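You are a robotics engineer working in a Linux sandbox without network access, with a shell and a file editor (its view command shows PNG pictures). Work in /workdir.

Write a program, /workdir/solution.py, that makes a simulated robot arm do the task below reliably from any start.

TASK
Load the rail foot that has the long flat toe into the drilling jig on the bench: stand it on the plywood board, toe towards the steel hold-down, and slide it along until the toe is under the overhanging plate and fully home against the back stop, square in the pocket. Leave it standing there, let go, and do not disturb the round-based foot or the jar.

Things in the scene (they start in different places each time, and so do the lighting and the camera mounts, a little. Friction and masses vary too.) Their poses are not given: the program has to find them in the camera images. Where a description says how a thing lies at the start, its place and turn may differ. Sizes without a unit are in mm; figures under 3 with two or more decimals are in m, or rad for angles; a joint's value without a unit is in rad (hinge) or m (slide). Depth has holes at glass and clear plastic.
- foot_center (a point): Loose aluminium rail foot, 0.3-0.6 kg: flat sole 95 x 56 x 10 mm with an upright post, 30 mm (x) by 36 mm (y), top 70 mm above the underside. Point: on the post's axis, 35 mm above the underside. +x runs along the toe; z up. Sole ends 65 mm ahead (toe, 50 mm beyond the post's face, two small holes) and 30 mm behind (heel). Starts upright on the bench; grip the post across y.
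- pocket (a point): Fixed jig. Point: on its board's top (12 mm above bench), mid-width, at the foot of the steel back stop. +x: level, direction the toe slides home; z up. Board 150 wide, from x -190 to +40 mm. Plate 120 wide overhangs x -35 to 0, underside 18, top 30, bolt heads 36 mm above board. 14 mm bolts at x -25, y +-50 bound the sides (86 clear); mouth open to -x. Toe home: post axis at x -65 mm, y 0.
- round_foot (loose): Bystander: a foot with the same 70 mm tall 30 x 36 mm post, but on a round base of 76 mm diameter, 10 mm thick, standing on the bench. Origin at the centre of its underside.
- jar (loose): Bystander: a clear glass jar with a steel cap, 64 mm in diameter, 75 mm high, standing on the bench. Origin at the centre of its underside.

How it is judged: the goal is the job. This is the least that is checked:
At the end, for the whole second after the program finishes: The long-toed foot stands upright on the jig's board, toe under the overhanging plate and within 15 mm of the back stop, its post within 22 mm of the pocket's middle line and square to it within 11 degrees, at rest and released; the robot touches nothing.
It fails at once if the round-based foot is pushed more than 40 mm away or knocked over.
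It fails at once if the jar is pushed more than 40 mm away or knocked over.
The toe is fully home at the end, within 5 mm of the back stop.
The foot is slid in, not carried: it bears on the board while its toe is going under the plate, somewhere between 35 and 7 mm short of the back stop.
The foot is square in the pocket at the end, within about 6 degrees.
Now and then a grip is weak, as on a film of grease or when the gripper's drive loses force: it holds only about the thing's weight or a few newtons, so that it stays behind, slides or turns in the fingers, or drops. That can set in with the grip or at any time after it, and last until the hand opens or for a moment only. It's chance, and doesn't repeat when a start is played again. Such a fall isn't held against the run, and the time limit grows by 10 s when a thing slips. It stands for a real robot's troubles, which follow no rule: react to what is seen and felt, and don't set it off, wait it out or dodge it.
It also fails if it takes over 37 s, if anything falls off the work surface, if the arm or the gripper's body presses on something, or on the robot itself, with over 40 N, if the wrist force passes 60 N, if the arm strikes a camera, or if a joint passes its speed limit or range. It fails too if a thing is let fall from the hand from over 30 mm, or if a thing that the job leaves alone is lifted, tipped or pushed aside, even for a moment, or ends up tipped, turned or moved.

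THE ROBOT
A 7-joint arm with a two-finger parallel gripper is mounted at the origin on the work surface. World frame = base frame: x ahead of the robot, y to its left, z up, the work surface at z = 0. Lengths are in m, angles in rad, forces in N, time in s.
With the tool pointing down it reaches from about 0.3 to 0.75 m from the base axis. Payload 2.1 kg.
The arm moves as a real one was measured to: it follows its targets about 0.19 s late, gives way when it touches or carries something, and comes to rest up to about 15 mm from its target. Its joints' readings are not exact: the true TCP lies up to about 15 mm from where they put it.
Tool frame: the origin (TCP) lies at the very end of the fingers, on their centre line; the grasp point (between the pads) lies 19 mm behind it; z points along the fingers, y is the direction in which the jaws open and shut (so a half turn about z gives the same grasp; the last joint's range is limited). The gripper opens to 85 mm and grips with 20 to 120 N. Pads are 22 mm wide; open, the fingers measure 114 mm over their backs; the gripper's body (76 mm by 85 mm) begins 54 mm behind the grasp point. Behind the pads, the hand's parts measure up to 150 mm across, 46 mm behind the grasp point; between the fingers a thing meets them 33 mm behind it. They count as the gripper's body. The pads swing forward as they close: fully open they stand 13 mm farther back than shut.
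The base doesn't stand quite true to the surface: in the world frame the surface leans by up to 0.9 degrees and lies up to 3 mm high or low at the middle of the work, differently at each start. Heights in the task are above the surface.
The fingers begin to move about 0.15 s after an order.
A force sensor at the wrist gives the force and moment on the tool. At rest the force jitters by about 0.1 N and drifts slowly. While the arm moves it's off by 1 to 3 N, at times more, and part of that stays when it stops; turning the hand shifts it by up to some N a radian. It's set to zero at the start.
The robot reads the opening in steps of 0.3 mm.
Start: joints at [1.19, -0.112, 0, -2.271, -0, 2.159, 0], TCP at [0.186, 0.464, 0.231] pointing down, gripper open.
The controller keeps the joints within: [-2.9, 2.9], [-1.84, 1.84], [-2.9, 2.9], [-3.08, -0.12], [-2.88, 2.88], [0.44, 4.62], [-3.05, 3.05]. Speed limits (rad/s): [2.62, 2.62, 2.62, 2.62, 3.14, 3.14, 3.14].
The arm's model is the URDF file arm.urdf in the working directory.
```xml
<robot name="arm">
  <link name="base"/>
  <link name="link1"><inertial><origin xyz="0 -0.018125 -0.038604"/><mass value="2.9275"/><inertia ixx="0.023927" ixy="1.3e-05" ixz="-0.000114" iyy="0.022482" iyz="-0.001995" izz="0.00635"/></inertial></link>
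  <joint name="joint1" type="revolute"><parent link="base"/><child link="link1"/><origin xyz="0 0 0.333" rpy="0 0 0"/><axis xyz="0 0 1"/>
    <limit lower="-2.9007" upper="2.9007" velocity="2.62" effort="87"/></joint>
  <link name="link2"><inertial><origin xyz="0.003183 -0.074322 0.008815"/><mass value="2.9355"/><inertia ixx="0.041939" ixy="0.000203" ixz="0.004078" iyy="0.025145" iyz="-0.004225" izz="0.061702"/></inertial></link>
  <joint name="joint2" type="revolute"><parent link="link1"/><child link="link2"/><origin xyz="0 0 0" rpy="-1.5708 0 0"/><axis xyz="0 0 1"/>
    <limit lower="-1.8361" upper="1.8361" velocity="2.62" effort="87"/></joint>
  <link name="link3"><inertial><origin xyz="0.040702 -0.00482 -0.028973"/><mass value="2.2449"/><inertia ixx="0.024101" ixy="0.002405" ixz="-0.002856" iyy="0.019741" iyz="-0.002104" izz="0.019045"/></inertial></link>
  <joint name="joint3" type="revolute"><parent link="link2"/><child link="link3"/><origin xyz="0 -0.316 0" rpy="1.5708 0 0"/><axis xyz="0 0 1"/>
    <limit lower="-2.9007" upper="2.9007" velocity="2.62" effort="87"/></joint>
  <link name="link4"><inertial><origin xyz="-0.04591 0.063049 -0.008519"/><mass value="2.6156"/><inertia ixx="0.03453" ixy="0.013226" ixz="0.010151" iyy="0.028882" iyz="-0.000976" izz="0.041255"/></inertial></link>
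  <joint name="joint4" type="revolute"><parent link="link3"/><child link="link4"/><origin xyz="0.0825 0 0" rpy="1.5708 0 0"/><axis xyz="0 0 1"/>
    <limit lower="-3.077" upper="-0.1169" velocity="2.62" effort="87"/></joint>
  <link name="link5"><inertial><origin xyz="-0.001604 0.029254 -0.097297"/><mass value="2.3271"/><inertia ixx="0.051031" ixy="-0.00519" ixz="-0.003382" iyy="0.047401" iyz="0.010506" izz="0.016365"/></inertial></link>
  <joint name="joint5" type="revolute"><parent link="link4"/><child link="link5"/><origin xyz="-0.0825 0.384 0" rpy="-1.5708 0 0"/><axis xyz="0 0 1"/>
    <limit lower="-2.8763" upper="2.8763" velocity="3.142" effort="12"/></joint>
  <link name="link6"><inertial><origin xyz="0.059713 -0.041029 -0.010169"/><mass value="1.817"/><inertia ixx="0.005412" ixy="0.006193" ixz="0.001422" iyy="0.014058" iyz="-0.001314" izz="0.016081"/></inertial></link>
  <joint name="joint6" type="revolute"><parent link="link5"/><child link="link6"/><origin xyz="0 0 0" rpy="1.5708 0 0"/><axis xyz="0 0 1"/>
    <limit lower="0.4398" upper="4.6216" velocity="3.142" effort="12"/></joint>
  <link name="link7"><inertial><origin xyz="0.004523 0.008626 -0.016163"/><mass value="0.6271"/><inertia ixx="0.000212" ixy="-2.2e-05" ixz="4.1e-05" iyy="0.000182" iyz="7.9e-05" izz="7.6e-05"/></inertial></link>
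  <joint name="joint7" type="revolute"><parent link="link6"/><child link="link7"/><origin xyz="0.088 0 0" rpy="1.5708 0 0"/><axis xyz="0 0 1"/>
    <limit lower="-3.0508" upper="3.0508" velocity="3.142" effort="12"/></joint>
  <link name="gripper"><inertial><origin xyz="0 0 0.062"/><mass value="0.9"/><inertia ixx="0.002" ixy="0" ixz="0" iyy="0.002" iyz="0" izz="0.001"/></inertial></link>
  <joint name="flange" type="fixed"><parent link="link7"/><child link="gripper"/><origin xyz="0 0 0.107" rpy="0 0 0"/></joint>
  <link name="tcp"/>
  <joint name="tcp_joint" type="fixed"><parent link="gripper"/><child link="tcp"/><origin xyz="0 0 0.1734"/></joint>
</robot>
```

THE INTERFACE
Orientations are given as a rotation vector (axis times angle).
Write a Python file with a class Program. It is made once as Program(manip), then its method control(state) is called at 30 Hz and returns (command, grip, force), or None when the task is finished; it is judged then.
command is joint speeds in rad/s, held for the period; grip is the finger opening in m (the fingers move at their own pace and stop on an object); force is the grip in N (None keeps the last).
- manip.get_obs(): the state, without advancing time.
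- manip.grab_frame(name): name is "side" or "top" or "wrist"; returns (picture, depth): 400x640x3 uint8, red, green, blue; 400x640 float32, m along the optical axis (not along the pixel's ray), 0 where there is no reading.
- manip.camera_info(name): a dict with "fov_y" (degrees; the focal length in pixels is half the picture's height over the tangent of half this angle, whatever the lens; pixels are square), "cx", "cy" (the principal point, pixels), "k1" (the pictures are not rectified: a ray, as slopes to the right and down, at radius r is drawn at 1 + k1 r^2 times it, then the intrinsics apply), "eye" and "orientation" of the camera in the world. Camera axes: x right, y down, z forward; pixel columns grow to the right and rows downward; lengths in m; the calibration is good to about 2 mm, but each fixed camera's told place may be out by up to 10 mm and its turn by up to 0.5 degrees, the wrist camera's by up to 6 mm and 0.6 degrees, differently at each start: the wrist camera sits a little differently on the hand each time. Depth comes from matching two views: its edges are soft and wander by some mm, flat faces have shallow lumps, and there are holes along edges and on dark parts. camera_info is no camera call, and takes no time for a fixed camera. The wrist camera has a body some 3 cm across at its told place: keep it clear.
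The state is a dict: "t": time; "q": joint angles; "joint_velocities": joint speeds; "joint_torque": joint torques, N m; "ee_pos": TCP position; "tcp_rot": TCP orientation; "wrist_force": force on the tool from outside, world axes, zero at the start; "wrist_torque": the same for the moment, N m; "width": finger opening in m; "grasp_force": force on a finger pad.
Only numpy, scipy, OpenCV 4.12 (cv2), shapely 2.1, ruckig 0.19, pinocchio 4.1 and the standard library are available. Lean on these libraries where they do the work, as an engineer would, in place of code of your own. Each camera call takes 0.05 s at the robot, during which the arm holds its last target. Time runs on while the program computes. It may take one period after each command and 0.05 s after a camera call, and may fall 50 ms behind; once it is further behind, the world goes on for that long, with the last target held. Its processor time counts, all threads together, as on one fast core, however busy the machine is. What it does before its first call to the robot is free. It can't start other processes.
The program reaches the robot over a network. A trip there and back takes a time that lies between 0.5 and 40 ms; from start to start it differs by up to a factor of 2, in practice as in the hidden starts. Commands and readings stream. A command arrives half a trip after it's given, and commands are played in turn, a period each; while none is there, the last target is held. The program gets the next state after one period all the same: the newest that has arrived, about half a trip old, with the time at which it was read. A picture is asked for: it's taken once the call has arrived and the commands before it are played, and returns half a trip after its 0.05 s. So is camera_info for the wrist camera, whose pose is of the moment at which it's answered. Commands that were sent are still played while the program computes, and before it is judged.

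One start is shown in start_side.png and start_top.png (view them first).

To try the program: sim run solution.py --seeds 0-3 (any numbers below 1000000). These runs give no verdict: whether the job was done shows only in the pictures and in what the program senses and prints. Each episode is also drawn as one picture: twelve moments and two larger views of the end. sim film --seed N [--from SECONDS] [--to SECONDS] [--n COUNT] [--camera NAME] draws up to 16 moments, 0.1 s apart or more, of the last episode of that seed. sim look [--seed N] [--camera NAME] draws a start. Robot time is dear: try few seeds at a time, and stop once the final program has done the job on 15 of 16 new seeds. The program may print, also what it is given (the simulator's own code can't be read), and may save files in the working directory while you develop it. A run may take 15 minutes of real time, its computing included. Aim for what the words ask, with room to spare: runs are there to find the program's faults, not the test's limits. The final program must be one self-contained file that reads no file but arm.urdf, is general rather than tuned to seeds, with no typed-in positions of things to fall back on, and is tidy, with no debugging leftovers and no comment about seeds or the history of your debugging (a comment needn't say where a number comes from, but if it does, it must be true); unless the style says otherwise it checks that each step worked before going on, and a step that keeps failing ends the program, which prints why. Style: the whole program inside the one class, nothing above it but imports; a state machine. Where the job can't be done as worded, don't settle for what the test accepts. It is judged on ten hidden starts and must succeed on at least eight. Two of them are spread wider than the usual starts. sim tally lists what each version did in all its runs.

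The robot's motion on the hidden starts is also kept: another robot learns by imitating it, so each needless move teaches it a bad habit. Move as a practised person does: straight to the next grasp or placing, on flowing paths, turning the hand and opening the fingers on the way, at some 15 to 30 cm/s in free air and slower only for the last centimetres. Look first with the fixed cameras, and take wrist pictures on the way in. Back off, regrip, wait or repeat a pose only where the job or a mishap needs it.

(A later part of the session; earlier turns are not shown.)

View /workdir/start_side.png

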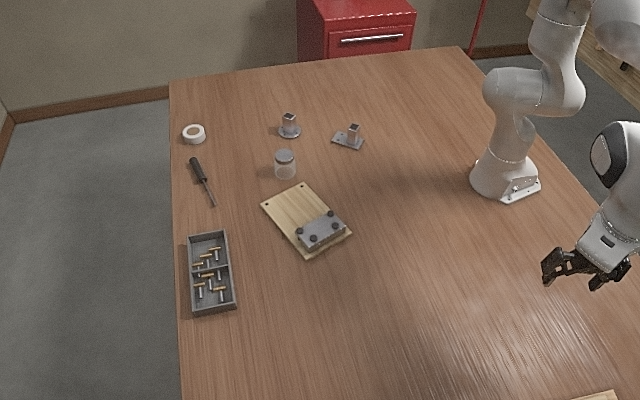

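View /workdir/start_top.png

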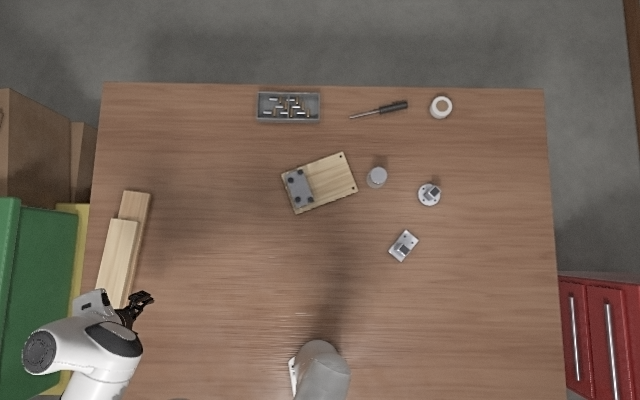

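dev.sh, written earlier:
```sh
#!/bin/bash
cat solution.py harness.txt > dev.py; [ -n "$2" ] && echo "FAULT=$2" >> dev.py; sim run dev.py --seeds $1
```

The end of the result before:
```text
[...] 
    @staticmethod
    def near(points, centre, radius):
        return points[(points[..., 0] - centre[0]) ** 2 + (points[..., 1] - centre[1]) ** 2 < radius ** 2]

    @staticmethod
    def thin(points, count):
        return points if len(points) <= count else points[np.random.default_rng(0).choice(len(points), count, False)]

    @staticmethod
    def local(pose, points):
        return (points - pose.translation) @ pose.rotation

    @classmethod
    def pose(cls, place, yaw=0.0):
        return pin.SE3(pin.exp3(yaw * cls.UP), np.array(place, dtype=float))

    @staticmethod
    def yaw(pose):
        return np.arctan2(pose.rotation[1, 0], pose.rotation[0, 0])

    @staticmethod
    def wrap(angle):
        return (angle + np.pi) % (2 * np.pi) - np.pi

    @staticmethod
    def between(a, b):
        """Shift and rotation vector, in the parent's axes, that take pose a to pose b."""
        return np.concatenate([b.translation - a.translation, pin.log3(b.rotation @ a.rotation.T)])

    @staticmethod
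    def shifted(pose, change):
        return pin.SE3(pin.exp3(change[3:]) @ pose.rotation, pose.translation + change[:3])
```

```bash
cd /workdir; sed -i 's/where there is no way round the bystanders/where there is no short way round the bystanders/' solution.py; cat >> harness.txt <<'E'
    def in_jig(s,x):
        r=super().in_jig(x)
        return r*s.pose([0,.022,0]) if MODE=='jam' and s.visits['back_off']==0 else r
    def slide(s):
        g=super().slide()
        while True:
            try: next(g)
            except StopIteration as e: return e.value
            if MODE=='short' and s.visits['slide']==1 and s.jig.actInv(s.foot.translation)[0]>-.078: return 'release'
            yield
MODE=None
E
F='grep -v ^....[0-9.]*...\(grasp\|jig\)'
./dev.sh 12 "('carry',1.5,.05,.0375)" > o1.txt; $F o1.txt | cut -c1-170; ./dev.sh 13 "None;MODE='jam'" > o2.txt;  $F o2.txt| cut -c1-170; ./dev.sh 14 "None;MODE='short'" > o3.txt;  $F o3.txt| cut -c1-170
```

```text
seed 12: ran (15.07 s, 0.13 s of it while the program computed)
  peaks (forces smoothed over 0.04 s; joint_speed as a share of its limit): {'wrist_N': 19.39, 'joint_speed': 0.61}
  printed:
    0.00 -> look
    0.00 id 439_373 (581.6 -59.3 2.1 | r0.3 p0.7 y-164.4) (439.3 373.4 -1.4 | r-0.8 p-0.2 y64.0)
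    0.00 -> reach
    2.45   foot True (588.4 -69.2 14.6 | r1.6 p1.1 y-162.7) in jig (-326.6 -317.6 0.1 | r-0.0 p0.0 y133.2) hand (48.5 -139.0 192.5 | r-179.0 p0.4 y179.7) 17ms
    2.97   foot True (586.7 -72.2 11.7 | r1.8 p1.0 y-163.2) in jig (-330.0 -317.2 -0.1 | r-0.0 p-0.0 y132.8) hand (5.8 -29.5 164.9 | r-179.2 p-0.1 y-179.9) 20ms
    4.22 -> grip
    4.66 -> carry
    4.66   plan hop False side -1 turn -2.32 crowd 0.000
    6.17 INJECT
    6.7 s, carry: the foot is slipping in the fingers
    6.67 -> put_down
    7.12 -> regrip
    7.48   foot True (471.1 133.1 8.7 | r-1.2 p0.7 y86.2) in jig (-196.2 -123.3 0.1 | r-0.0 p0.0 y22.2) hand (-3.0 2.9 57.6 | r-177.8 p-1.1 y-178.7) 19ms
    8.17 -> grip
    8.60 -> carry
    8.60   plan hop False side -1 turn -0.39 crowd 0.000
    10.61 -> set_down
    10.81 -> slide
    12.45 -> release
    12.87 -> check
    13.67   foot True (416.8 306.9 19.2 | r-1.3 p-0.2 y65.0) in jig (-64.9 -0.2 12.0 | r0.0 p0.0 y-0.3) hand (-0.8 -1.6 113.0 | r179.8 p-1.4 y180.0) 16ms
    13.67 -> done
    Done: toe -0.1 mm from the stop, post -0.2 mm off the middle line, turned -0.3 degrees.
seed 12 drawn, picture: /workdir/pics/film_33_12.png
1 run
seed 13: ran (12.05 s, 0.11 s of it while the program computed)
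  peaks (forces smoothed over 0.04 s; joint_speed as a share of its limit): {'wrist_N': 24.05, 'joint_speed': 0.44}
  printed:
    0.00 -> look
    0.00 id 628_316 (581.3 -148.1 2.8 | r-0.1 p-0.4 y125.6) (628.5 316.2 5.2 | r0.2 p-0.3 y71.0)
    0.00 -> reach
    2.70   foot False (581.3 -148.1 2.8 | r-0.1 p-0.4 y125.6) in jig (-454.3 -106.5 -8.8 | r-0.5 p-1.2 y54.7) hand (142.7 -6.3 197.4 | r-179.8 p-0.3 y-0.7) 4ms
    3.23   foot True (575.7 -161.8 10.2 | r0.6 p0.9 y125.0) in jig (-454.4 -106.5 -0.0 | r-0.0 p-0.0 y54.0) hand (34.3 -12.5 154.6 | r179.2 p-1.4 y0.6) 19ms
    4.44 -> grip
    4.88 -> carry
    4.88   plan hop False side 1 turn -0.95 crowd 0.000
    7.83 -> set_down
    7.99 -> slide
    9.38 -> release
    9.80 -> check
    10.60   foot True (590.1 248.0 23.5 | r-0.3 p0.3 y70.5) in jig (-66.0 16.3 12.0 | r0.0 p0.0 y-1.2) hand (5.9 1.5 116.9 | r179.9 p0.9 y1.1) 16ms
    10.60   foot True (590.8 247.8 23.4 | r-0.3 p0.3 y70.9) in jig (-66.0 15.5 11.9 | r0.0 p0.0 y-1.0) hand (5.9 2.2 116.9 | r179.9 p0.9 y0.7) 20ms
    10.60 -> done
    Done: toe 1.0 mm from the stop, post 15.5 mm off the middle line, turned -1.0 degrees.
seed 13 drawn, picture: /workdir/pics/film_34_13.png
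1 run
seed 14: ran (18.11 s, 0.17 s of it while the program computed)
  peaks (forces smoothed over 0.04 s; joint_speed as a share of its limit): {'wrist_N': 10.37, 'joint_speed': 0.47}
  printed:
    0.00 -> look
    0.00 id 633_131 (635.4 -252.0 5.2 | r-0.2 p-0.6 y-25.0) (633.9 131.4 2.5 | r-0.2 p0.6 y116.4)
    0.00 -> reach
    3.11   foot False (635.4 -252.0 5.2 | r-0.2 p-0.6 y-25.0) in jig (-344.1 169.1 -7.7 | r0.8 p0.7 y-141.4) hand (-119.3 77.8 197.4 | r180.0 p-0.2 y0.5) 8ms
    3.62   foot True (640.4 -269.5 10.8 | r-1.2 p-1.2 y-24.3) in jig (-344.1 169.1 -0.1 | r0.0 p0.0 y-140.7) hand (-33.7 27.2 155.3 | r-179.2 p0.8 y-0.5) 16ms
    4.82 -> grip
    5.25 -> carry
    5.25   plan hop False side 1 turn 2.46 crowd 0.000
    5.7 s, carry: the foot is slipping in the fingers
    5.70 -> put_down
    6.08 -> regrip
    6.45   foot True (639.6 -261.1 11.5 | r-1.2 p-1.2 y-24.1) in jig (-336.3 166.1 -0.1 | r0.0 p0.0 y-140.5) hand (2.9 -0.5 34.2 | r177.3 p-1.2 y0.2) 19ms
    6.70 -> grip
    7.13 -> carry
    7.13   plan hop False side 1 turn 2.45 crowd 0.000
    10.38 -> set_down
    10.52 -> slide
    11.40 -> release
    11.77 -> check
    12.57   foot True (673.1 48.7 21.5 | r-1.1 p1.9 y116.4) in jig (-73.3 0.2 11.6 | r-0.0 p0.0 y0.1) hand (-4.1 -3.7 113.0 | r-179.7 p-0.2 y0.0) 20ms
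    12.57   foot True (673.1 48.7 21.7 | r-1.0 p1.8 y116.4) in jig (-73.2 0.7 11.7 | r-0.0 p0.0 y0.1) hand (-3.9 -3.6 112.8 | r-179.7 p-0.2 y0.1) 16ms
    12.6 s, check: not home: toe 8.2 mm from the stop, post 0.7 mm off the middle line, turned 0.1 degrees
    12.57 -> reach
    12.57   foot True (672.9 48.5 21.6 | r-1.1 p1.8 y116.6) in jig (-73.3 1.0 11.7 | r-0.0 p0.0 y0.3) hand (-3.9 -4.0 112.8 | r-179.7 p-0.2 y-0.1) 14ms
    14.01 -> grip
    14.44 -> slide
    15.47 -> release
    15.90 -> check
    16.70   foot True (670.7 55.7 21.5 | r-1.1 p1.8 y115.9) in jig (-66.4 -0.2 11.7 | r0.0 p0.0 y-0.2) hand (-1.0 -2.6 114.4 | r-179.9 p1.0 y0.5) 16ms
    16.70 -> done
    Done: toe 1.4 mm from the stop, post -0.2 mm off the middle line, turned -0.2 degrees.
seed 14 drawn, picture: /workdir/pics/film_35_14.png
1 run
```

```bash
cd /workdir; python - <<'E'
s=open('solution.py').read()
i=s.index("        pictures_at, seen ="); j=s.index("            if left < 0.08 and self.jolt()")
s=s[:i]+'''        picture_at, seen = 0.19, False   # one sighting from afar and one from close above
        for left in self.follow(path, lambda: self.foot * self.grasp):
            if left < picture_at:
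                if self.sight_foot(self.wrist_view()[1]):
                    picture_at, seen = (0.095 if left > 0.125 else 0.0), True
                else:
                    picture_at = left - 0.04
                if not seen and picture_at < 0.06:
                    return self.mishap("the foot is not where it was expected", "search")
'''+s[j:]
open('solution.py','w').write(s)
E
sed -i 's/\[0,.022,0\]/[0,.033,0]/' harness.txt; F='grep -v ^....[0-9.]*...\(grasp\|jig\)'; ./dev.sh 13 "None;MODE='jam'" > o2.txt;  $F o2.txt| cut -c1-170; id=$(grep ' id ' o2.txt | awk '{print $3}'); python an.py $id
```

View /workdir/m.png

```text
seed 13: ran (14.8 s, 0.14 s of it while the program computed)
  peaks (forces smoothed over 0.04 s; joint_speed as a share of its limit): {'wrist_N': 21.11, 'joint_speed': 0.44}
  printed:
    0.00 -> look
    0.00 id 628_316 (581.3 -148.1 2.8 | r-0.1 p-0.4 y125.6) (628.5 316.2 5.2 | r0.2 p-0.3 y71.0)
    0.00 -> reach
    2.75   foot False (581.3 -148.1 2.8 | r-0.1 p-0.4 y125.6) in jig (-454.3 -106.5 -8.5 | r-0.5 p-1.2 y54.7) hand (133.5 -5.9 196.3 | r-179.8 p-0.3 y-0.6) 8ms
    2.98   foot True (576.9 -161.4 11.1 | r0.5 p0.9 y124.1) in jig (-454.4 -106.5 -0.0 | r-0.0 p0.0 y53.1) hand (83.5 -10.4 178.6 | r179.7 p-1.7 y1.2) 18ms
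    3.33   foot True (575.5 -161.8 10.1 | r0.6 p1.0 y125.0) in jig (-455.2 -105.3 0.0 | r-0.0 p0.0 y54.0) hand (27.0 -11.1 150.1 | r179.2 p-1.3 y-0.0) 16ms
    4.51 -> grip
    4.94 -> carry
    4.94   plan hop False side 1 turn -0.94 crowd 0.000
    7.92 -> set_down
    8.12 -> slide
    9.2 s, slide: the foot did not get home
    9.22 -> back_off
    10.57 -> slide
    12.16 -> release
    12.57 -> check
    13.38   foot True (604.9 242.8 24.0 | r-0.3 p0.4 y71.7) in jig (-66.1 1.0 11.9 | r0.0 p0.0 y0.6) hand (1.5 -0.5 115.6 | r-179.5 p0.7 y0.5) 16ms
    13.38 -> done
    Done: toe 1.1 mm from the stop, post 1.0 mm off the middle line, turned 0.6 degrees.
seed 13 drawn, picture: /workdir/pics/film_36_13.png
1 run
```

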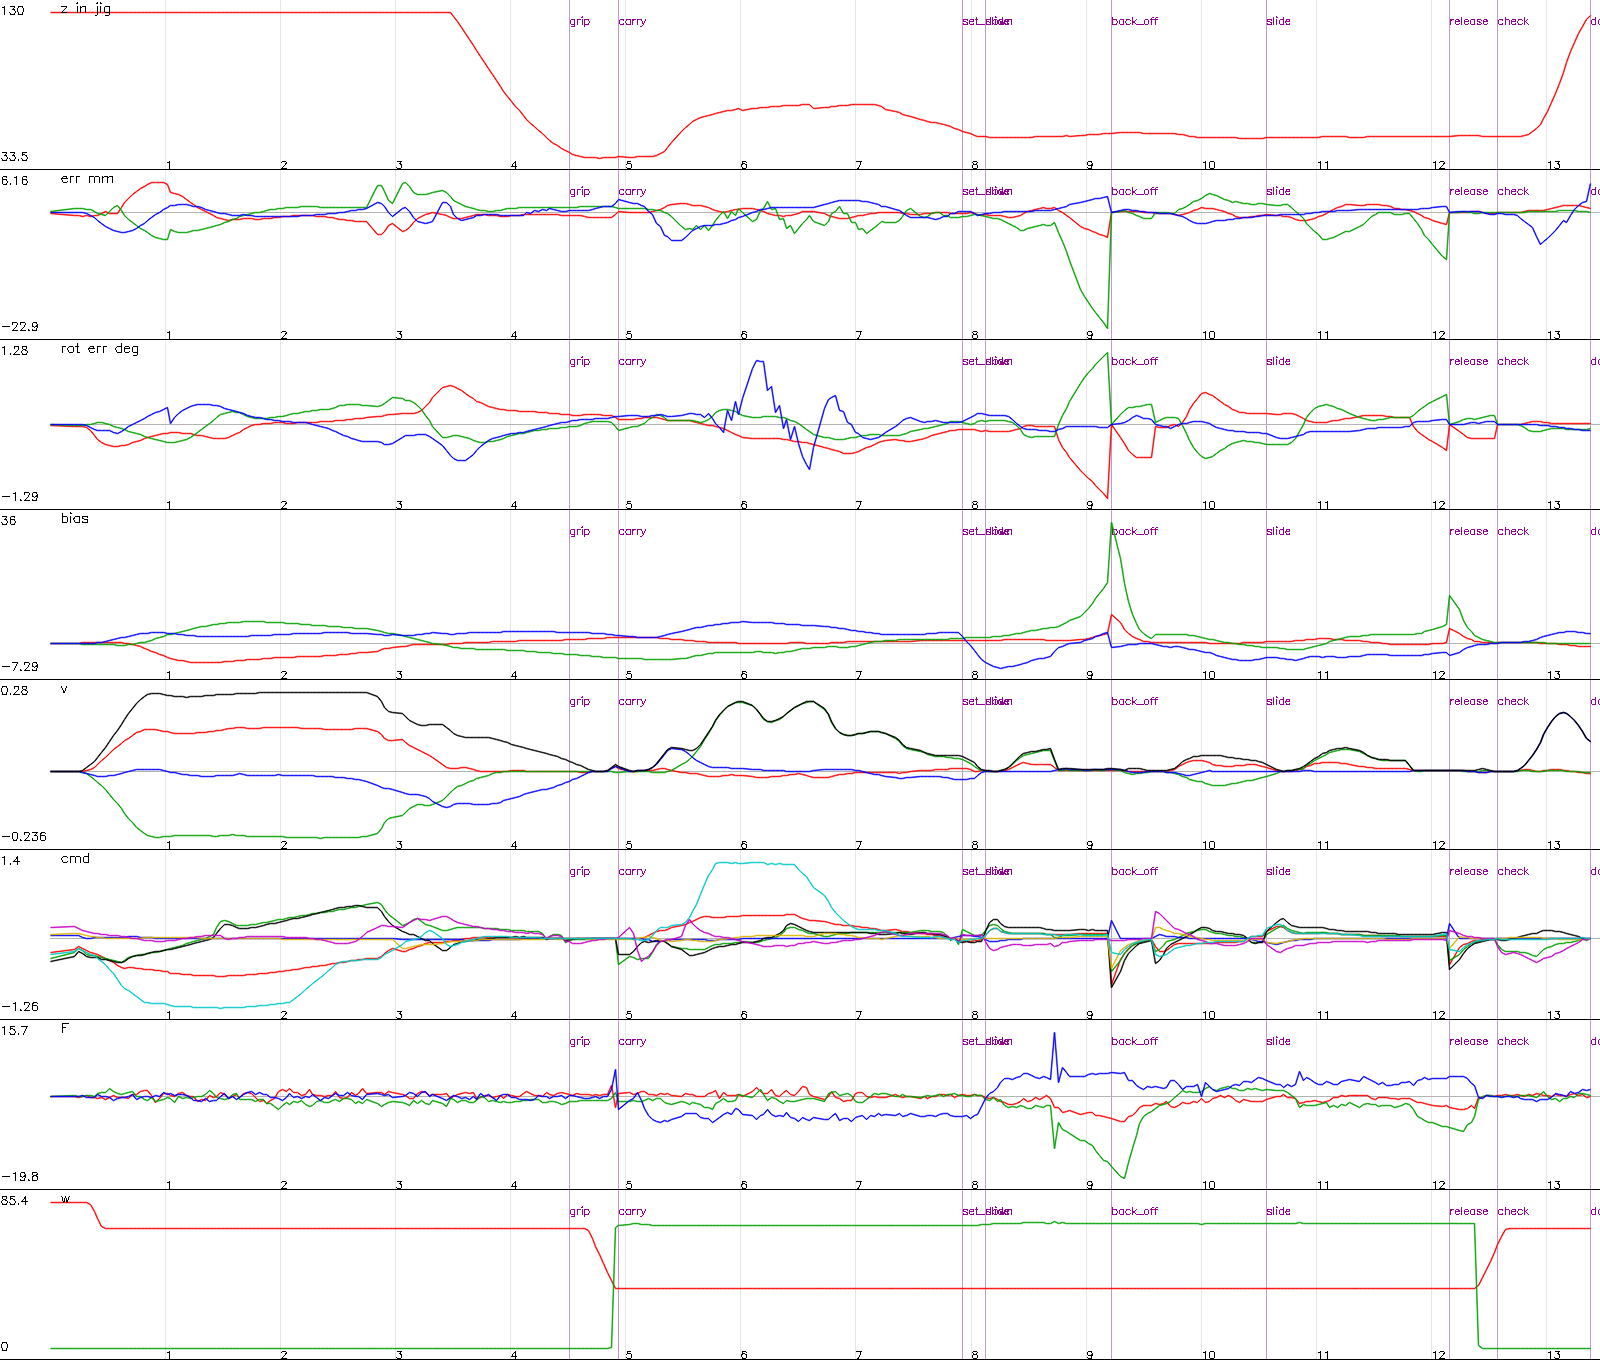

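```bash
cd /workdir; cat > fuzz.py <<'E'
import os; os.environ['OPENBLAS_NUM_THREADS']='1'
import pickle,glob,time,numpy as np,shapely,pinocchio as pin,inspect,textwrap
import solution
from solution import Program
from off import M
src=open('solution.py').read().replace("            if share > best_share:\n                best, best_share = self.fit","            print('foot %.2f'%share,end=' ')\n            if share > best_share:\n                best, best_share = self.fit").replace("            if not 0.02 < np.ptp(","            print('[%.0f]'%(1000*np.ptp(np.percentile(head[:, :2], [3, 97], axis=0), axis=0).max()),end=' ')\n            if not 0.02 < np.ptp(").replace("            if share > best_share:\n                best, best_share = jig","            print('jig %.2f %.3f'%(share,top),np.round(sides,3),end=' ')\n            if share > best_share:\n                best, best_share = jig")
ns={}; exec(src,ns)
for fn in sorted(glob.glob('data/s*.pkl')):
    d=pickle.load(open(fn,'rb')); p=ns['Program'](M(d)); p.survey(p.fixed_view('top')); print()
rng=np.random.default_rng(1); res=[]
q0=d['st']['q']
while len(res)<200:
    p=Program(None); p.q_target=q0.copy(); p.ref=p.tool_pose(q0)
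    p.jig=p.pose([rng.uniform(.33,.72),rng.uniform(0,.42),0],np.radians(rng.uniform(20,160)))
    xy=[np.array([rng.uniform(.33,.74),rng.uniform(-.45,.05),0]) for _ in range(3)]
    if min(np.linalg.norm(xy[i]-xy[i-1]) for i in range(3))<.105 or any(p.over_board(p.jig.actInv(x),.06) for x in xy): continue
    if not(.3<np.linalg.norm(xy[0])<.78 and .3<np.linalg.norm(p.in_jig(-.12).translation)<.78): continue
    p.foot=p.pose(xy[0],rng.uniform(-np.pi,np.pi))
    plate=shapely.Polygon([p.jig.act(np.array([a,b,0]))[:2] for a,b in((-.035,-.06),(.03,-.06),(.03,.06),(-.035,.06))])
    p.obstacles=[(shapely.Point(xy[1][:2]).buffer(.032,4),.075),(shapely.Point(xy[2][:2]).buffer(.023,4),.07),(plate,.045)]
    s0=p.soles(xy[0][None],np.array([p.yaw(p.foot)]))[0]
    if min(s0.distance(o) for o,_ in p.obstacles)<.012: continue
    paths=[]
    def follow(path,goal=None): paths.append(path); raise KeyError
    p.follow=follow
    try: next(p.reach())
    except KeyError: pass
    err=0;vmax=0;yerr=0
    def walk(path):
        global err,vmax,yerr
        R=p.ref.rotation.copy()
        for r in path:
            p.ref=pin.SE3(pin.exp3(r[3]*p.UP)@R,r[:3].copy()); q=p.joints_for(p.ref); vmax=max(vmax,abs(q-p.q_target).max()*30); p.q_target=q
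            e=p.between(p.tool_pose(q),p.ref); err=max(err,np.linalg.norm(e[:3])); yerr=max(yerr,abs(e[5]))
    walk(paths[0]); t=time.time(); path=p.plan_carry(); t=time.time()-t; walk(path)
    soles=p.soles(path[:,:3],p.yaw(p.foot)+path[:,3]); gap=min(shapely.distance(soles,o)[path[:,2]-.032<top+.005].min() for o,top in p.obstacles)
    res.append((err*1000,yerr,vmax,gap*1000,t,len(paths[0])/30,len(path)/30,path[:,2].max()>.11,abs(p.wrap(p.yaw(p.ref*p.grasp.inverse())-p.yaw(p.jig)))))
R=np.array(res); np.set_printoptions(suppress=True,precision=2); print('ik_mm yawerr vmax gap plan_s reach_s carry_s hop endyaw'); print(np.percentile(R,[0,2,50,95,100],axis=0), R[:,7].mean())
E
python fuzz.py
```

```text
jig 0.96 0.045 [0.127 0.069] [46] foot 0.47 [28] foot 0.02 [27] foot 1.00 
jig 0.96 0.045 [0.071 0.126] [46] foot 0.50 [29] foot 1.00 [29] foot 0.02 
jig 0.95 0.045 [0.072 0.126] [29] foot 0.73 [27] foot 0.08 [47] foot 0.10 
jig 0.94 0.045 [0.071 0.129] [26] foot 1.00 [45] foot 0.50 [25] foot 0.04 
jig 0.97 0.045 [0.13 0.07] [28] foot 0.85 [29] foot 0.00 [45] foot 0.11 
jig 0.96 0.045 [0.074 0.128] [45] foot 0.50 [29] foot 1.00 [31] foot 0.04 
jig 0.93 0.045 [0.069 0.124] [31] foot 0.10 [44] foot 0.17 [28] foot 0.94 
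jig 0.96 0.046 [0.072 0.129] [29] foot 0.07 [29] foot 0.89 [46] foot 0.09 
jig 0.96 0.045 [0.131 0.069] [28] foot 0.04 [47] foot 0.65 [29] foot 0.98 
jig 0.95 0.045 [0.127 0.071] [30] foot 0.00 [27] foot 1.00 [46] foot 0.23 
jig 0.95 0.044 [0.074 0.121] [31] foot 0.98 [28] foot 0.17 [49] 
jig 0.94 0.046 [0.07  0.124] [49] [29] foot 0.96 [32] foot 0.04 
jig 0.97 0.045 [0.076 0.124] [45] foot 0.58 [31] foot 1.00 [26] foot 0.09 
jig 0.97 0.045 [0.073 0.127] [29] foot 0.06 [28] foot 1.00 [44] foot 0.71 
jig 0.92 0.045 [0.125 0.069] [32] foot 0.96 [32] foot 0.18 [44] foot 0.04 
jig 0.94 0.045 [0.071 0.125] [29] foot 0.93 [47] foot 0.60 [27] foot 0.04 
ik_mm yawerr vmax gap plan_s reach_s carry_s hop endyaw
[[ 0.    0.    0.69 16.33  0.    3.2   1.77  0.    0.  ]
 [ 0.    0.    0.72 20.    0.    3.3   1.97  0.    0.  ]
 [ 0.    0.    1.38 20.    0.    4.33  3.13  0.    0.  ]
 [ 0.    0.    2.01 20.    0.06  4.93  4.17  0.    0.  ]
 [21.98  0.25  2.24 20.    0.11  5.23  4.73  1.    0.  ]] 0.025
```

```bash
cd /workdir; sed -i 's/if not 0.02 < np.ptp(np.percentile(head\[:, :2\], \[3, 97\], axis=0), axis=0).max() < 0.048:/if not 0.018 < np.ptp(np.percentile(head[:, :2], [3, 97], axis=0), axis=0).max() < 0.039:/; s/best, best_share = None, 0.6$/best, best_share = None, 0.45/' solution.py; grep -n "0.039\|0.45$" solution.py
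sed -i 's/if not 0.02 < np.ptp/if not 0.018 < np.ptp/g; s/^    soles=p.soles/    if err>.002 or yerr>.02: print("%.3f %.2f"%(err,yerr),xy[0].round(2),p.in_jig(-.12).translation.round(2),np.hypot(*paths[0][:,:2].T).min().round(2),np.hypot(*path[:,:2].T).min().round(2))\n    soles=p.soles/' fuzz.py; python fuzz.py
python - <<'E'
import pickle,numpy as np,pinocchio as pin,glob
src=open('solution.py').read().replace("            if not 0.018 < np.ptp(","            print('[%.0f]'%(1000*np.ptp(np.percentile(head[:, :2], [3, 97], axis=0), axis=0).max()),end=' ')\n            if not 0.018 < np.ptp(")
ns={}; exec(src,ns); P=ns['Program']
for fn in sorted(glob.glob('data/r*.pkl')):
  log,pics=pickle.load(open(fn,'rb'))
  for t,st,hand,pts,foot,jig,grasp in pics:
    if st=='search': p=P(None); r=p.find_foot(pts.astype(float),pin.SE3(jig)); print(fn,r is not None)
E
```

```text
751:        best, best_share = None, 0.45
755:            if not 0.018 < np.ptp(np.percentile(head[:, :2], [3, 97], axis=0), axis=0).max() < 0.039:
jig 0.96 0.045 [0.127 0.069] [46] [28] foot 0.02 [27] foot 1.00 
jig 0.96 0.045 [0.071 0.126] [46] [29] foot 1.00 [29] foot 0.02 
jig 0.95 0.045 [0.072 0.126] [29] foot 0.73 [27] foot 0.08 [47] 
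jig 0.94 0.045 [0.071 0.129] [26] foot 1.00 [45] [25] foot 0.04 
jig 0.97 0.045 [0.13 0.07] [28] foot 0.85 [29] foot 0.00 [45] 
jig 0.96 0.045 [0.074 0.128] [45] [29] foot 1.00 [31] foot 0.04 
jig 0.93 0.045 [0.069 0.124] [31] foot 0.10 [44] [28] foot 0.94 
jig 0.96 0.046 [0.072 0.129] [29] foot 0.07 [29] foot 0.89 [46] 
jig 0.96 0.045 [0.131 0.069] [28] foot 0.04 [47] [29] foot 0.98 
jig 0.95 0.045 [0.127 0.071] [30] foot 0.00 [27] foot 1.00 [46] 
jig 0.95 0.044 [0.074 0.121] [31] foot 0.98 [28] foot 0.17 [49] 
jig 0.94 0.046 [0.07  0.124] [49] [29] foot 0.96 [32] foot 0.04 
jig 0.97 0.045 [0.076 0.124] [45] [31] foot 1.00 [26] foot 0.09 
jig 0.97 0.045 [0.073 0.127] [29] foot 0.06 [28] foot 1.00 [44] 
jig 0.92 0.045 [0.125 0.069] [32] foot 0.96 [32] foot 0.18 [44] 
jig 0.94 0.045 [0.071 0.125] [29] foot 0.93 [47] [27] foot 0.04 
0.000 0.15 [ 0.49 -0.44  0.  ] [0.41 0.21 0.01] 0.36 0.45
0.010 0.15 [ 0.6  -0.27  0.  ] [0.29 0.08 0.01] 0.39 0.3
0.000 0.07 [ 0.37 -0.02  0.  ] [0.62 0.28 0.01] 0.36 0.37
0.007 0.00 [ 0.56 -0.29  0.  ] [0.27 0.13 0.01] 0.38 0.3
0.000 0.07 [ 0.53 -0.33  0.  ] [0.31 0.24 0.01] 0.37 0.37
0.022 0.00 [ 0.66 -0.24  0.  ] [0.26 0.15 0.01] 0.41 0.29
0.000 0.25 [ 0.54 -0.11  0.  ] [0.58 0.31 0.01] 0.4 0.54
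ik_mm yawerr vmax gap plan_s reach_s carry_s hop endyaw
[[ 0.    0.    0.69 16.33  0.    3.2   1.77  0.    0.  ]
 [ 0.    0.    0.72 20.    0.    3.3   1.97  0.    0.  ]
 [ 0.    0.    1.38 20.    0.    4.33  3.13  0.    0.  ]
 [ 0.    0.    2.01 20.    0.06  4.93  4.17  0.    0.  ]
 [21.98  0.25  2.24 20.    0.11  5.23  4.73  1.    0.  ]] 0.025
[35] data/r380_187.pkl True
[32] data/r547_282.pkl True
[33] data/r547_282.pkl True
[33] data/r547_282.pkl True
[33] data/r547_282.pkl True
[32] data/r547_282.pkl True
[34] data/r549_80.pkl True
[27] [32] data/r583_306.pkl True
```

```bash
cd /workdir; sed -i 's/max() < 0.039:/max() < 0.040:/' solution.py; sim run solution.py --seeds 100-107
```

```text
seed 100: ran (11.84 s, 0.12 s of it while the program computed)
  peaks (forces smoothed over 0.04 s; joint_speed as a share of its limit): {'wrist_N': 11.75, 'joint_speed': 0.38}
  printed:
    Done: toe 1.1 mm from the stop, post 0.2 mm off the middle line, turned 0.8 degrees.
seed 101: ran (15.16 s, 0.18 s of it while the program computed)
  peaks (forces smoothed over 0.04 s; joint_speed as a share of its limit): {'wrist_N': 12.24, 'joint_speed': 0.39}
  printed:
    Done: toe 0.9 mm from the stop, post 0.4 mm off the middle line, turned 0.4 degrees.
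seed 102: ran (14.1 s, 0.08 s of it while the program computed)
  peaks (forces smoothed over 0.04 s; joint_speed as a share of its limit): {'wrist_N': 11.82, 'joint_speed': 0.46}
  printed:
    5.0 s, carry: the foot is slipping in the fingers
    Done: toe 1.1 mm from the stop, post 1.3 mm off the middle line, turned 0.6 degrees.
seed 103: ran (13.07 s, 0.08 s of it while the program computed)
  peaks (forces smoothed over 0.04 s; joint_speed as a share of its limit): {'wrist_N': 11.9, 'joint_speed': 0.62}
  printed:
    Done: toe 0.3 mm from the stop, post 0.5 mm off the middle line, turned -0.7 degrees.
seed 104: ran (12.35 s, 0.07 s of it while the program computed)
  peaks (forces smoothed over 0.04 s; joint_speed as a share of its limit): {'wrist_N': 11.49, 'joint_speed': 0.45}
  printed:
    Done: toe 1.1 mm from the stop, post 1.6 mm off the middle line, turned -0.5 degrees.
seed 105: ran (16.45 s, 0.27 s of it while the program computed)
  peaks (forces smoothed over 0.04 s; joint_speed as a share of its limit): {'wrist_N': 10.47, 'joint_speed': 0.28}
  printed:
    6.1 s, carry: the foot is slipping in the fingers
    6.2 s, put_down: the foot fell out of the fingers
    Done: toe 0.8 mm from the stop, post 1.3 mm off the middle line, turned -0.4 degrees.
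seed 106: ran (13.27 s, 0.07 s of it while the program computed)
  peaks (forces smoothed over 0.04 s; joint_speed as a share of its limit): {'wrist_N': 11.41, 'joint_speed': 0.57}
  printed:
    Done: toe 0.8 mm from the stop, post -0.6 mm off the middle line, turned 0.7 degrees.
seed 107: ran (12.47 s, 0.07 s of it while the program computed)
  peaks (forces smoothed over 0.04 s; joint_speed as a share of its limit): {'wrist_N': 11.35, 'joint_speed': 0.27}
  printed:
    Done: toe 1.6 mm from the stop, post 1.2 mm off the middle line, turned -0.4 degrees.
seed 100 drawn, picture: /workdir/pics/film_44_100.png
seed 101 drawn, picture: /workdir/pics/film_44_101.png
seed 102 drawn, picture: /workdir/pics/film_44_102.png
seed 103 drawn, picture: /workdir/pics/film_44_103.png
seed 104 drawn, picture: /workdir/pics/film_44_104.png
seed 105 drawn, picture: /workdir/pics/film_44_105.png
seed 106 drawn, picture: /workdir/pics/film_44_106.png
seed 107 drawn, picture: /workdir/pics/film_44_107.png
8 run
```

```bash
cd /workdir; sim run solution.py --seeds 108-115 | grep -v drawn; sim tally; python - <<'E'
import cv2,glob,numpy as np
ims=[]
for s in range(100,116):
    im=cv2.imread(sorted(glob.glob('pics/film_*_%d.png'%s))[-1])[675:]
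    a=cv2.resize(im[:,:600],(300,225)); b=cv2.resize(im[60:360,700:1100],(300,225)); t=np.hstack([a,b]); cv2.putText(t,str(s),(5,35),0,.7,(0,255,255),2); ims.append(t)
ims+= [ims[0]*0]*2
cv2.imwrite('m.png',np.vstack([np.hstack(ims[i:i+3]) for i in range(0,18,3)]))
E
```

View /workdir/m.png

View /workdir/pics/film_44_101.png

```text
seed 108: ran (13.63 s, 0.07 s of it while the program computed)
  peaks (forces smoothed over 0.04 s; joint_speed as a share of its limit): {'wrist_N': 10.94, 'joint_speed': 0.64}
  printed:
    Done: toe -0.1 mm from the stop, post -0.7 mm off the middle line, turned 0.4 degrees.
seed 109: ran (12.53 s, 0.07 s of it while the program computed)
  peaks (forces smoothed over 0.04 s; joint_speed as a share of its limit): {'wrist_N': 12.78, 'joint_speed': 0.31}
  printed:
    Done: toe 1.6 mm from the stop, post -1.3 mm off the middle line, turned 0.9 degrees.
seed 110: ran (12.83 s, 0.07 s of it while the program computed)
  peaks (forces smoothed over 0.04 s; joint_speed as a share of its limit): {'wrist_N': 14.39, 'joint_speed': 0.57}
  printed:
    Done: toe 0.0 mm from the stop, post -1.0 mm off the middle line, turned -0.3 degrees.
seed 111: ran (13.34 s, 0.22 s of it while the program computed)
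  peaks (forces smoothed over 0.04 s; joint_speed as a share of its limit): {'wrist_N': 11.37, 'joint_speed': 0.42}
  printed:
    Done: toe 1.0 mm from the stop, post -0.2 mm off the middle line, turned -0.3 degrees.
seed 112: ran (12.44 s, 0.06 s of it while the program computed)
  peaks (forces smoothed over 0.04 s; joint_speed as a share of its limit): {'wrist_N': 17.33, 'joint_speed': 0.58}
  printed:
    Done: toe 0.3 mm from the stop, post -0.2 mm off the middle line, turned -0.9 degrees.
seed 113: ran (12.72 s, 0.12 s of it while the program computed)
  peaks (forces smoothed over 0.04 s; joint_speed as a share of its limit): {'wrist_N': 10.87, 'joint_speed': 0.41}
  printed:
    Done: toe 0.1 mm from the stop, post -0.7 mm off the middle line, turned 1.1 degrees.
seed 114: ran (11.95 s, 0.06 s of it while the program computed)
  peaks (forces smoothed over 0.04 s; joint_speed as a share of its limit): {'wrist_N': 14.28, 'joint_speed': 0.29}
  printed:
    Done: toe 0.9 mm from the stop, post 0.7 mm off the middle line, turned -0.7 degrees.
seed 115: ran (12.52 s, 0.12 s of it while the program computed)
  peaks (forces smoothed over 0.04 s; joint_speed as a share of its limit): {'wrist_N': 10.7, 'joint_speed': 0.44}
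  printed:
    Done: toe 0.6 mm from the stop, post 2.3 mm off the middle line, turned -0.1 degrees.
8 run
versions 1-1: 2 runs
version 2, cap.py: 14 runs, on seeds 2-15; peak wrist force 0 N, highest fall 0 mm, largest shift of a thing to be left alone 0 mm
version 3, proto.py: 2 runs, on seeds 0-1; peak wrist force 21 N, highest fall 1 mm, largest shift of a thing to be left alone 0 mm
version 4, dev.py: 3 runs, on seeds 1-3; peak wrist force 19 N, highest fall 0 mm, largest shift of a thing to be left alone 0 mm
version 5, dev.py: 3 runs, on seeds 1-3; peak wrist force 18 N, highest fall 0 mm, largest shift of a thing to be left alone 0 mm
version 6, dev.py: 4 runs, on seeds 4-7; peak wrist force 20 N, highest fall 0 mm, largest shift of a thing to be left alone 0 mm
version 7, dev.py: 2 runs, on seeds 8-9; peak wrist force 13 N, highest fall 15 mm, largest shift of a thing to be left alone 0 mm
version 8, dev.py: 2 runs, on seeds 10-11; peak wrist force 12 N, highest fall 1 mm, largest shift of a thing to be left alone 0 mm
version 9, dev.py: 1 runs, on seeds 12; peak wrist force 19 N, highest fall 0 mm, largest shift of a thing to be left alone 0 mm
version 10, dev.py: 1 runs, on seeds 13; peak wrist force 24 N, highest fall 0 mm, largest shift of a thing to be left alone 0 mm
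version 11, dev.py: 1 runs, on seeds 14; peak wrist force 10 N, highest fall 0 mm, largest shift of a thing to be left alone 0 mm
version 12, dev.py: 1 runs, on seeds 13; peak wrist force 21 N, highest fall 0 mm, largest shift of a thing to be left alone 0 mm
version 13, solution.py as it stands: 16 runs, on seeds 100-115; peak wrist force 17 N, highest fall 34 mm, largest shift of a thing to be left alone 0 mm
```

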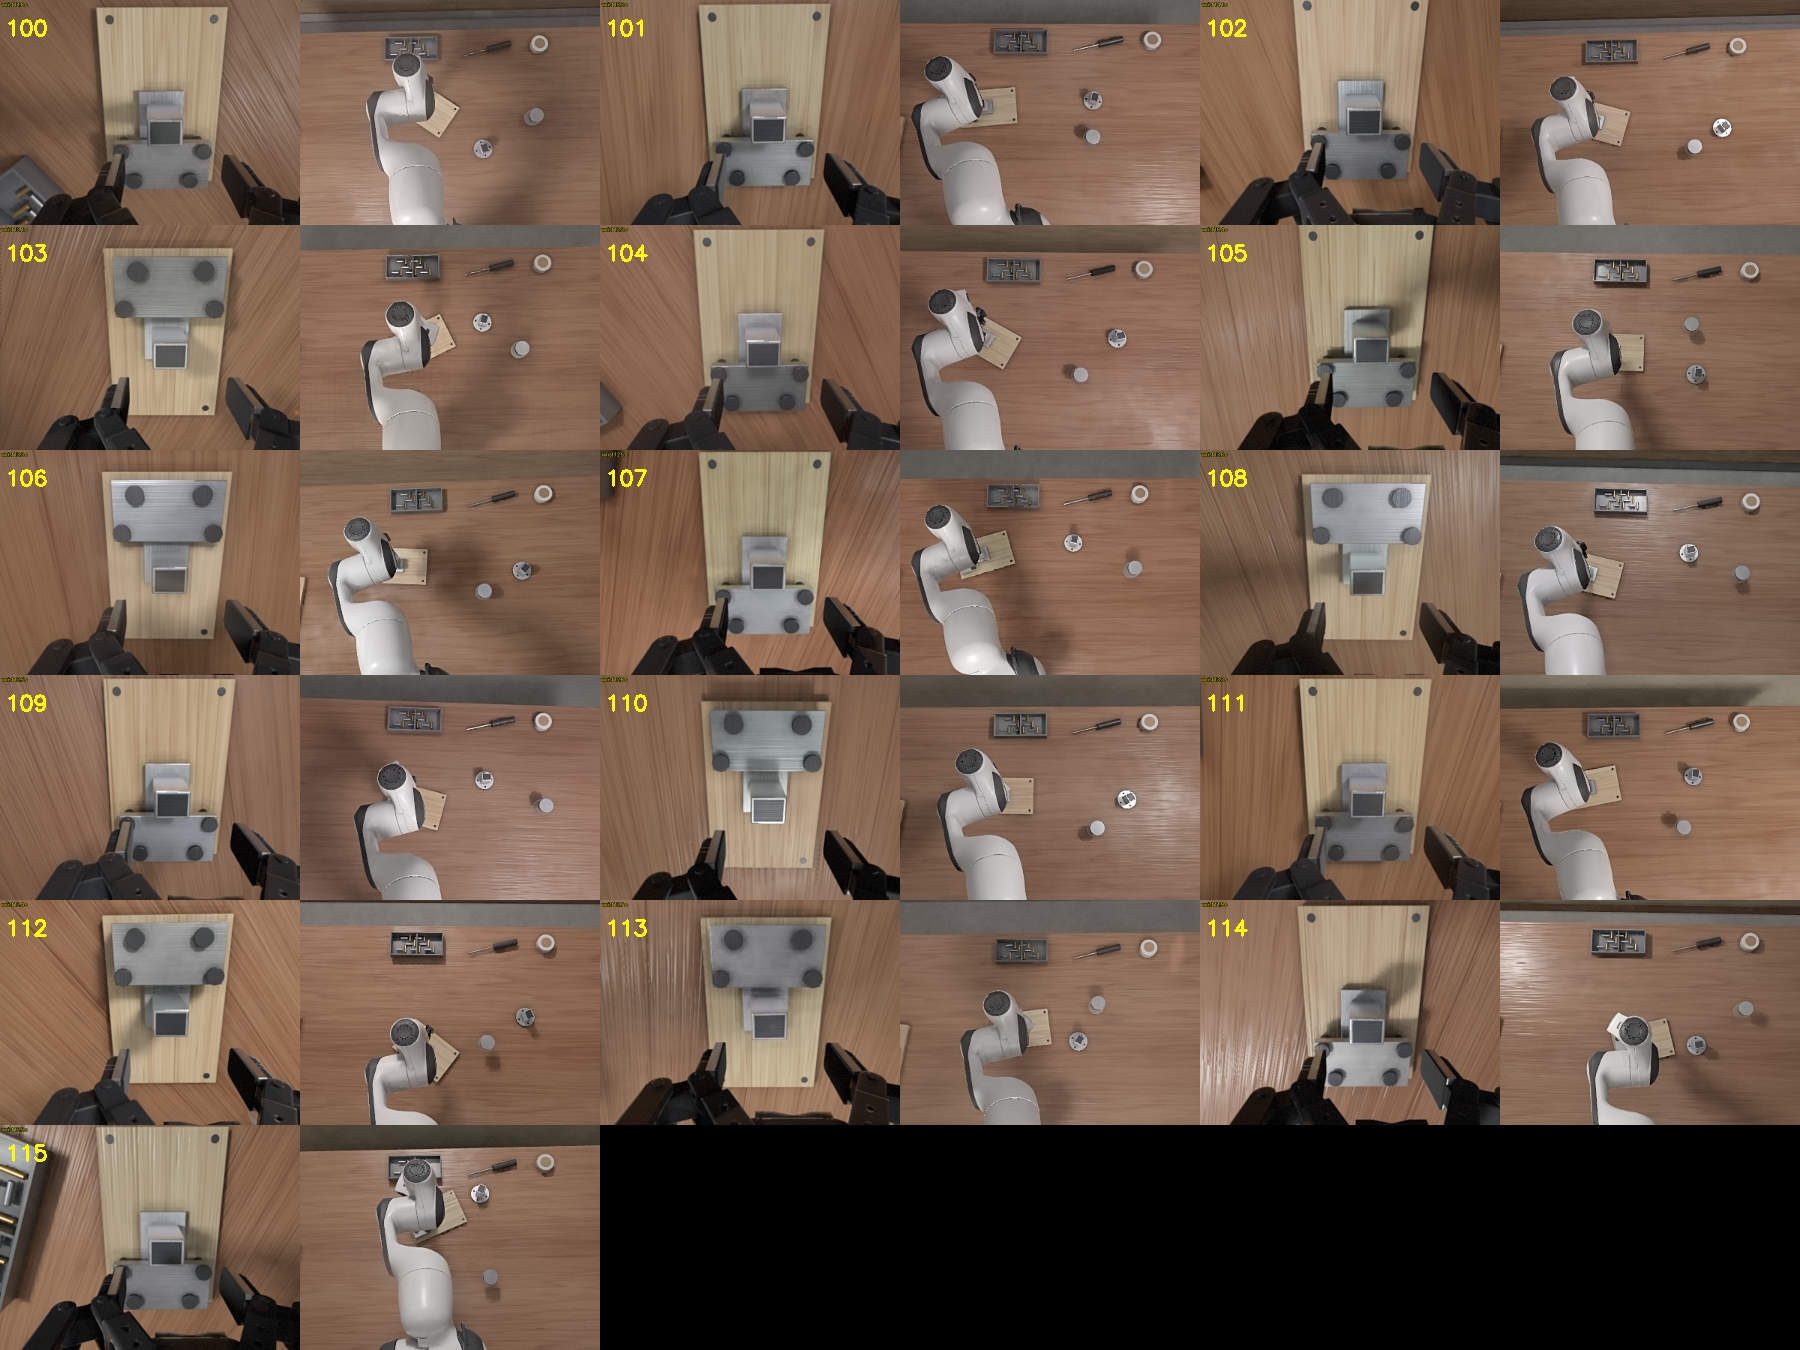

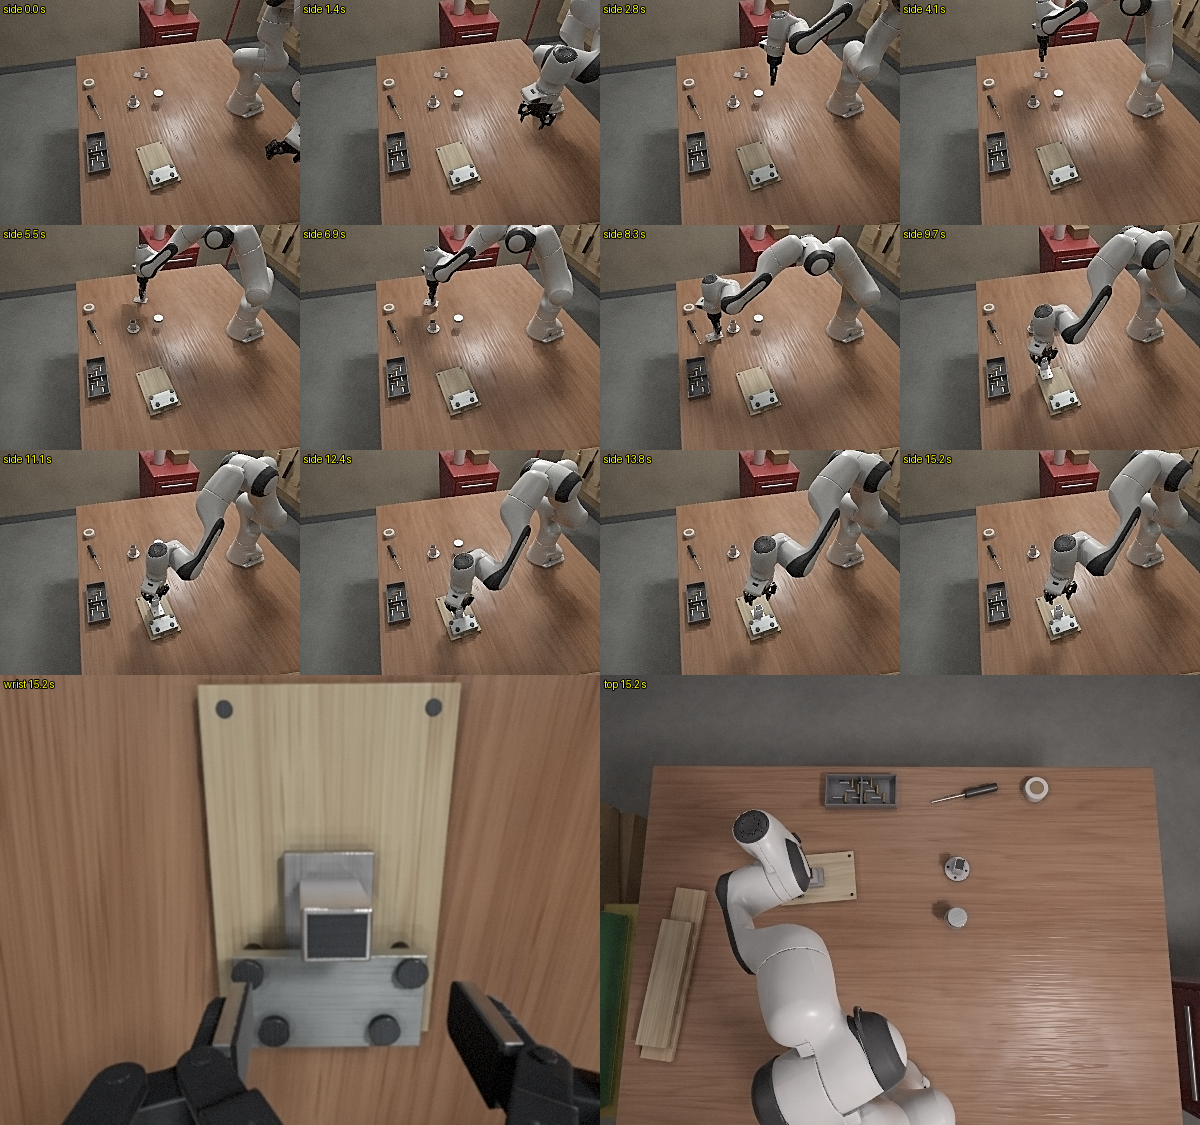

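```bash
cd /workdir; sim film --seed 105 --from 5.5 --to 7.0 --n 16 --camera wrist; mkdir -p dev && mv *.py *.txt dev.sh m.png m2.png data dev/ && mv dev/solution.py . ; rm -rf __pycache__; ls; sim tally | tail -1; sed -n 1,12p solution.py; grep -n -i "seed\|debug\|pickle" solution.py
```

```text
picture: /workdir/pics/part_1_105.png
arm.urdf
dev
pics
solution.py
start_side.png
start_top.png
version 13, solution.py as it stands: 16 runs, on seeds 100-115; peak wrist force 17 N, highest fall 34 mm, largest shift of a thing to be left alone 0 mm
import itertools

import cv2
import numpy as np
import pinocchio as pin
import shapely
from scipy.interpolate import BSpline
from scipy.optimize import least_squares


class Program:
    """Loads the long-toed rail foot into the drilling jig.
```

View /workdir/pics/part_1_105.png

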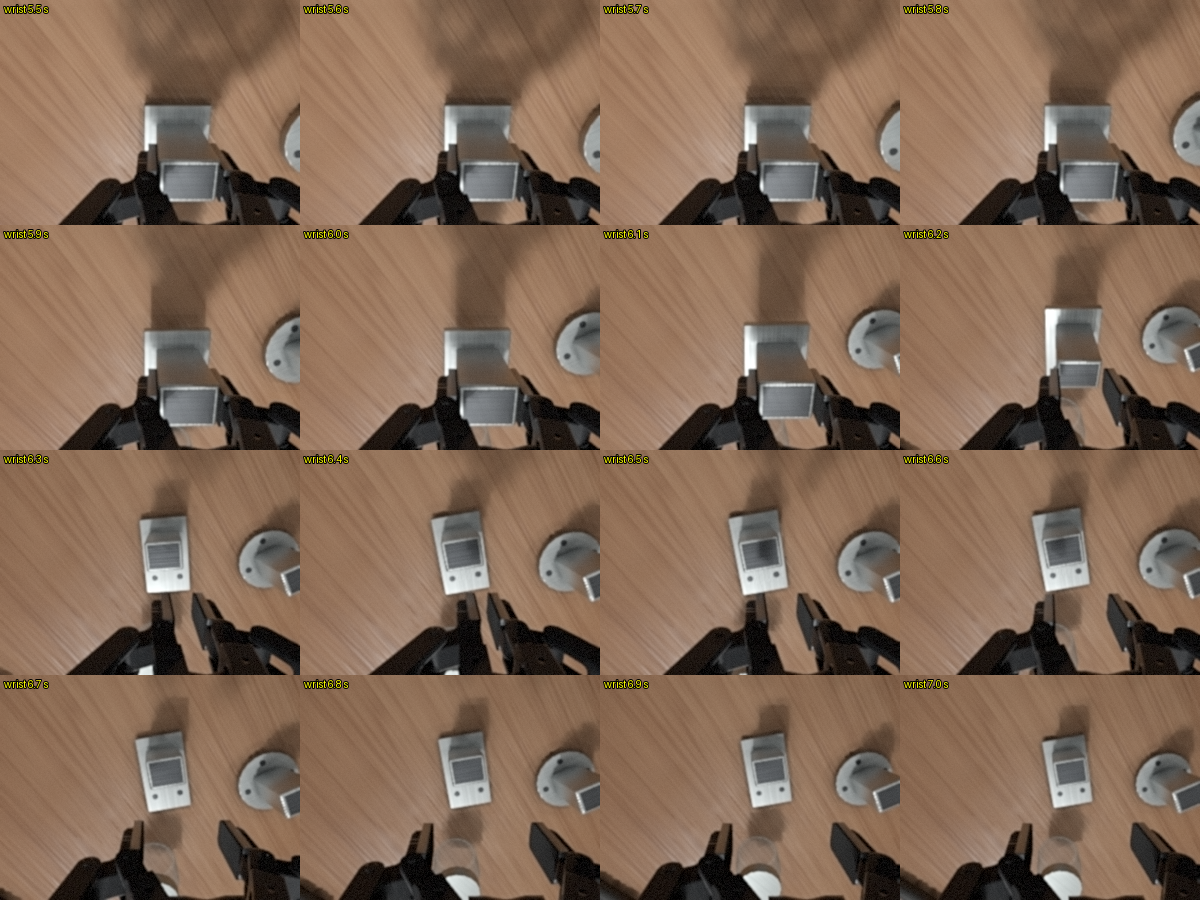

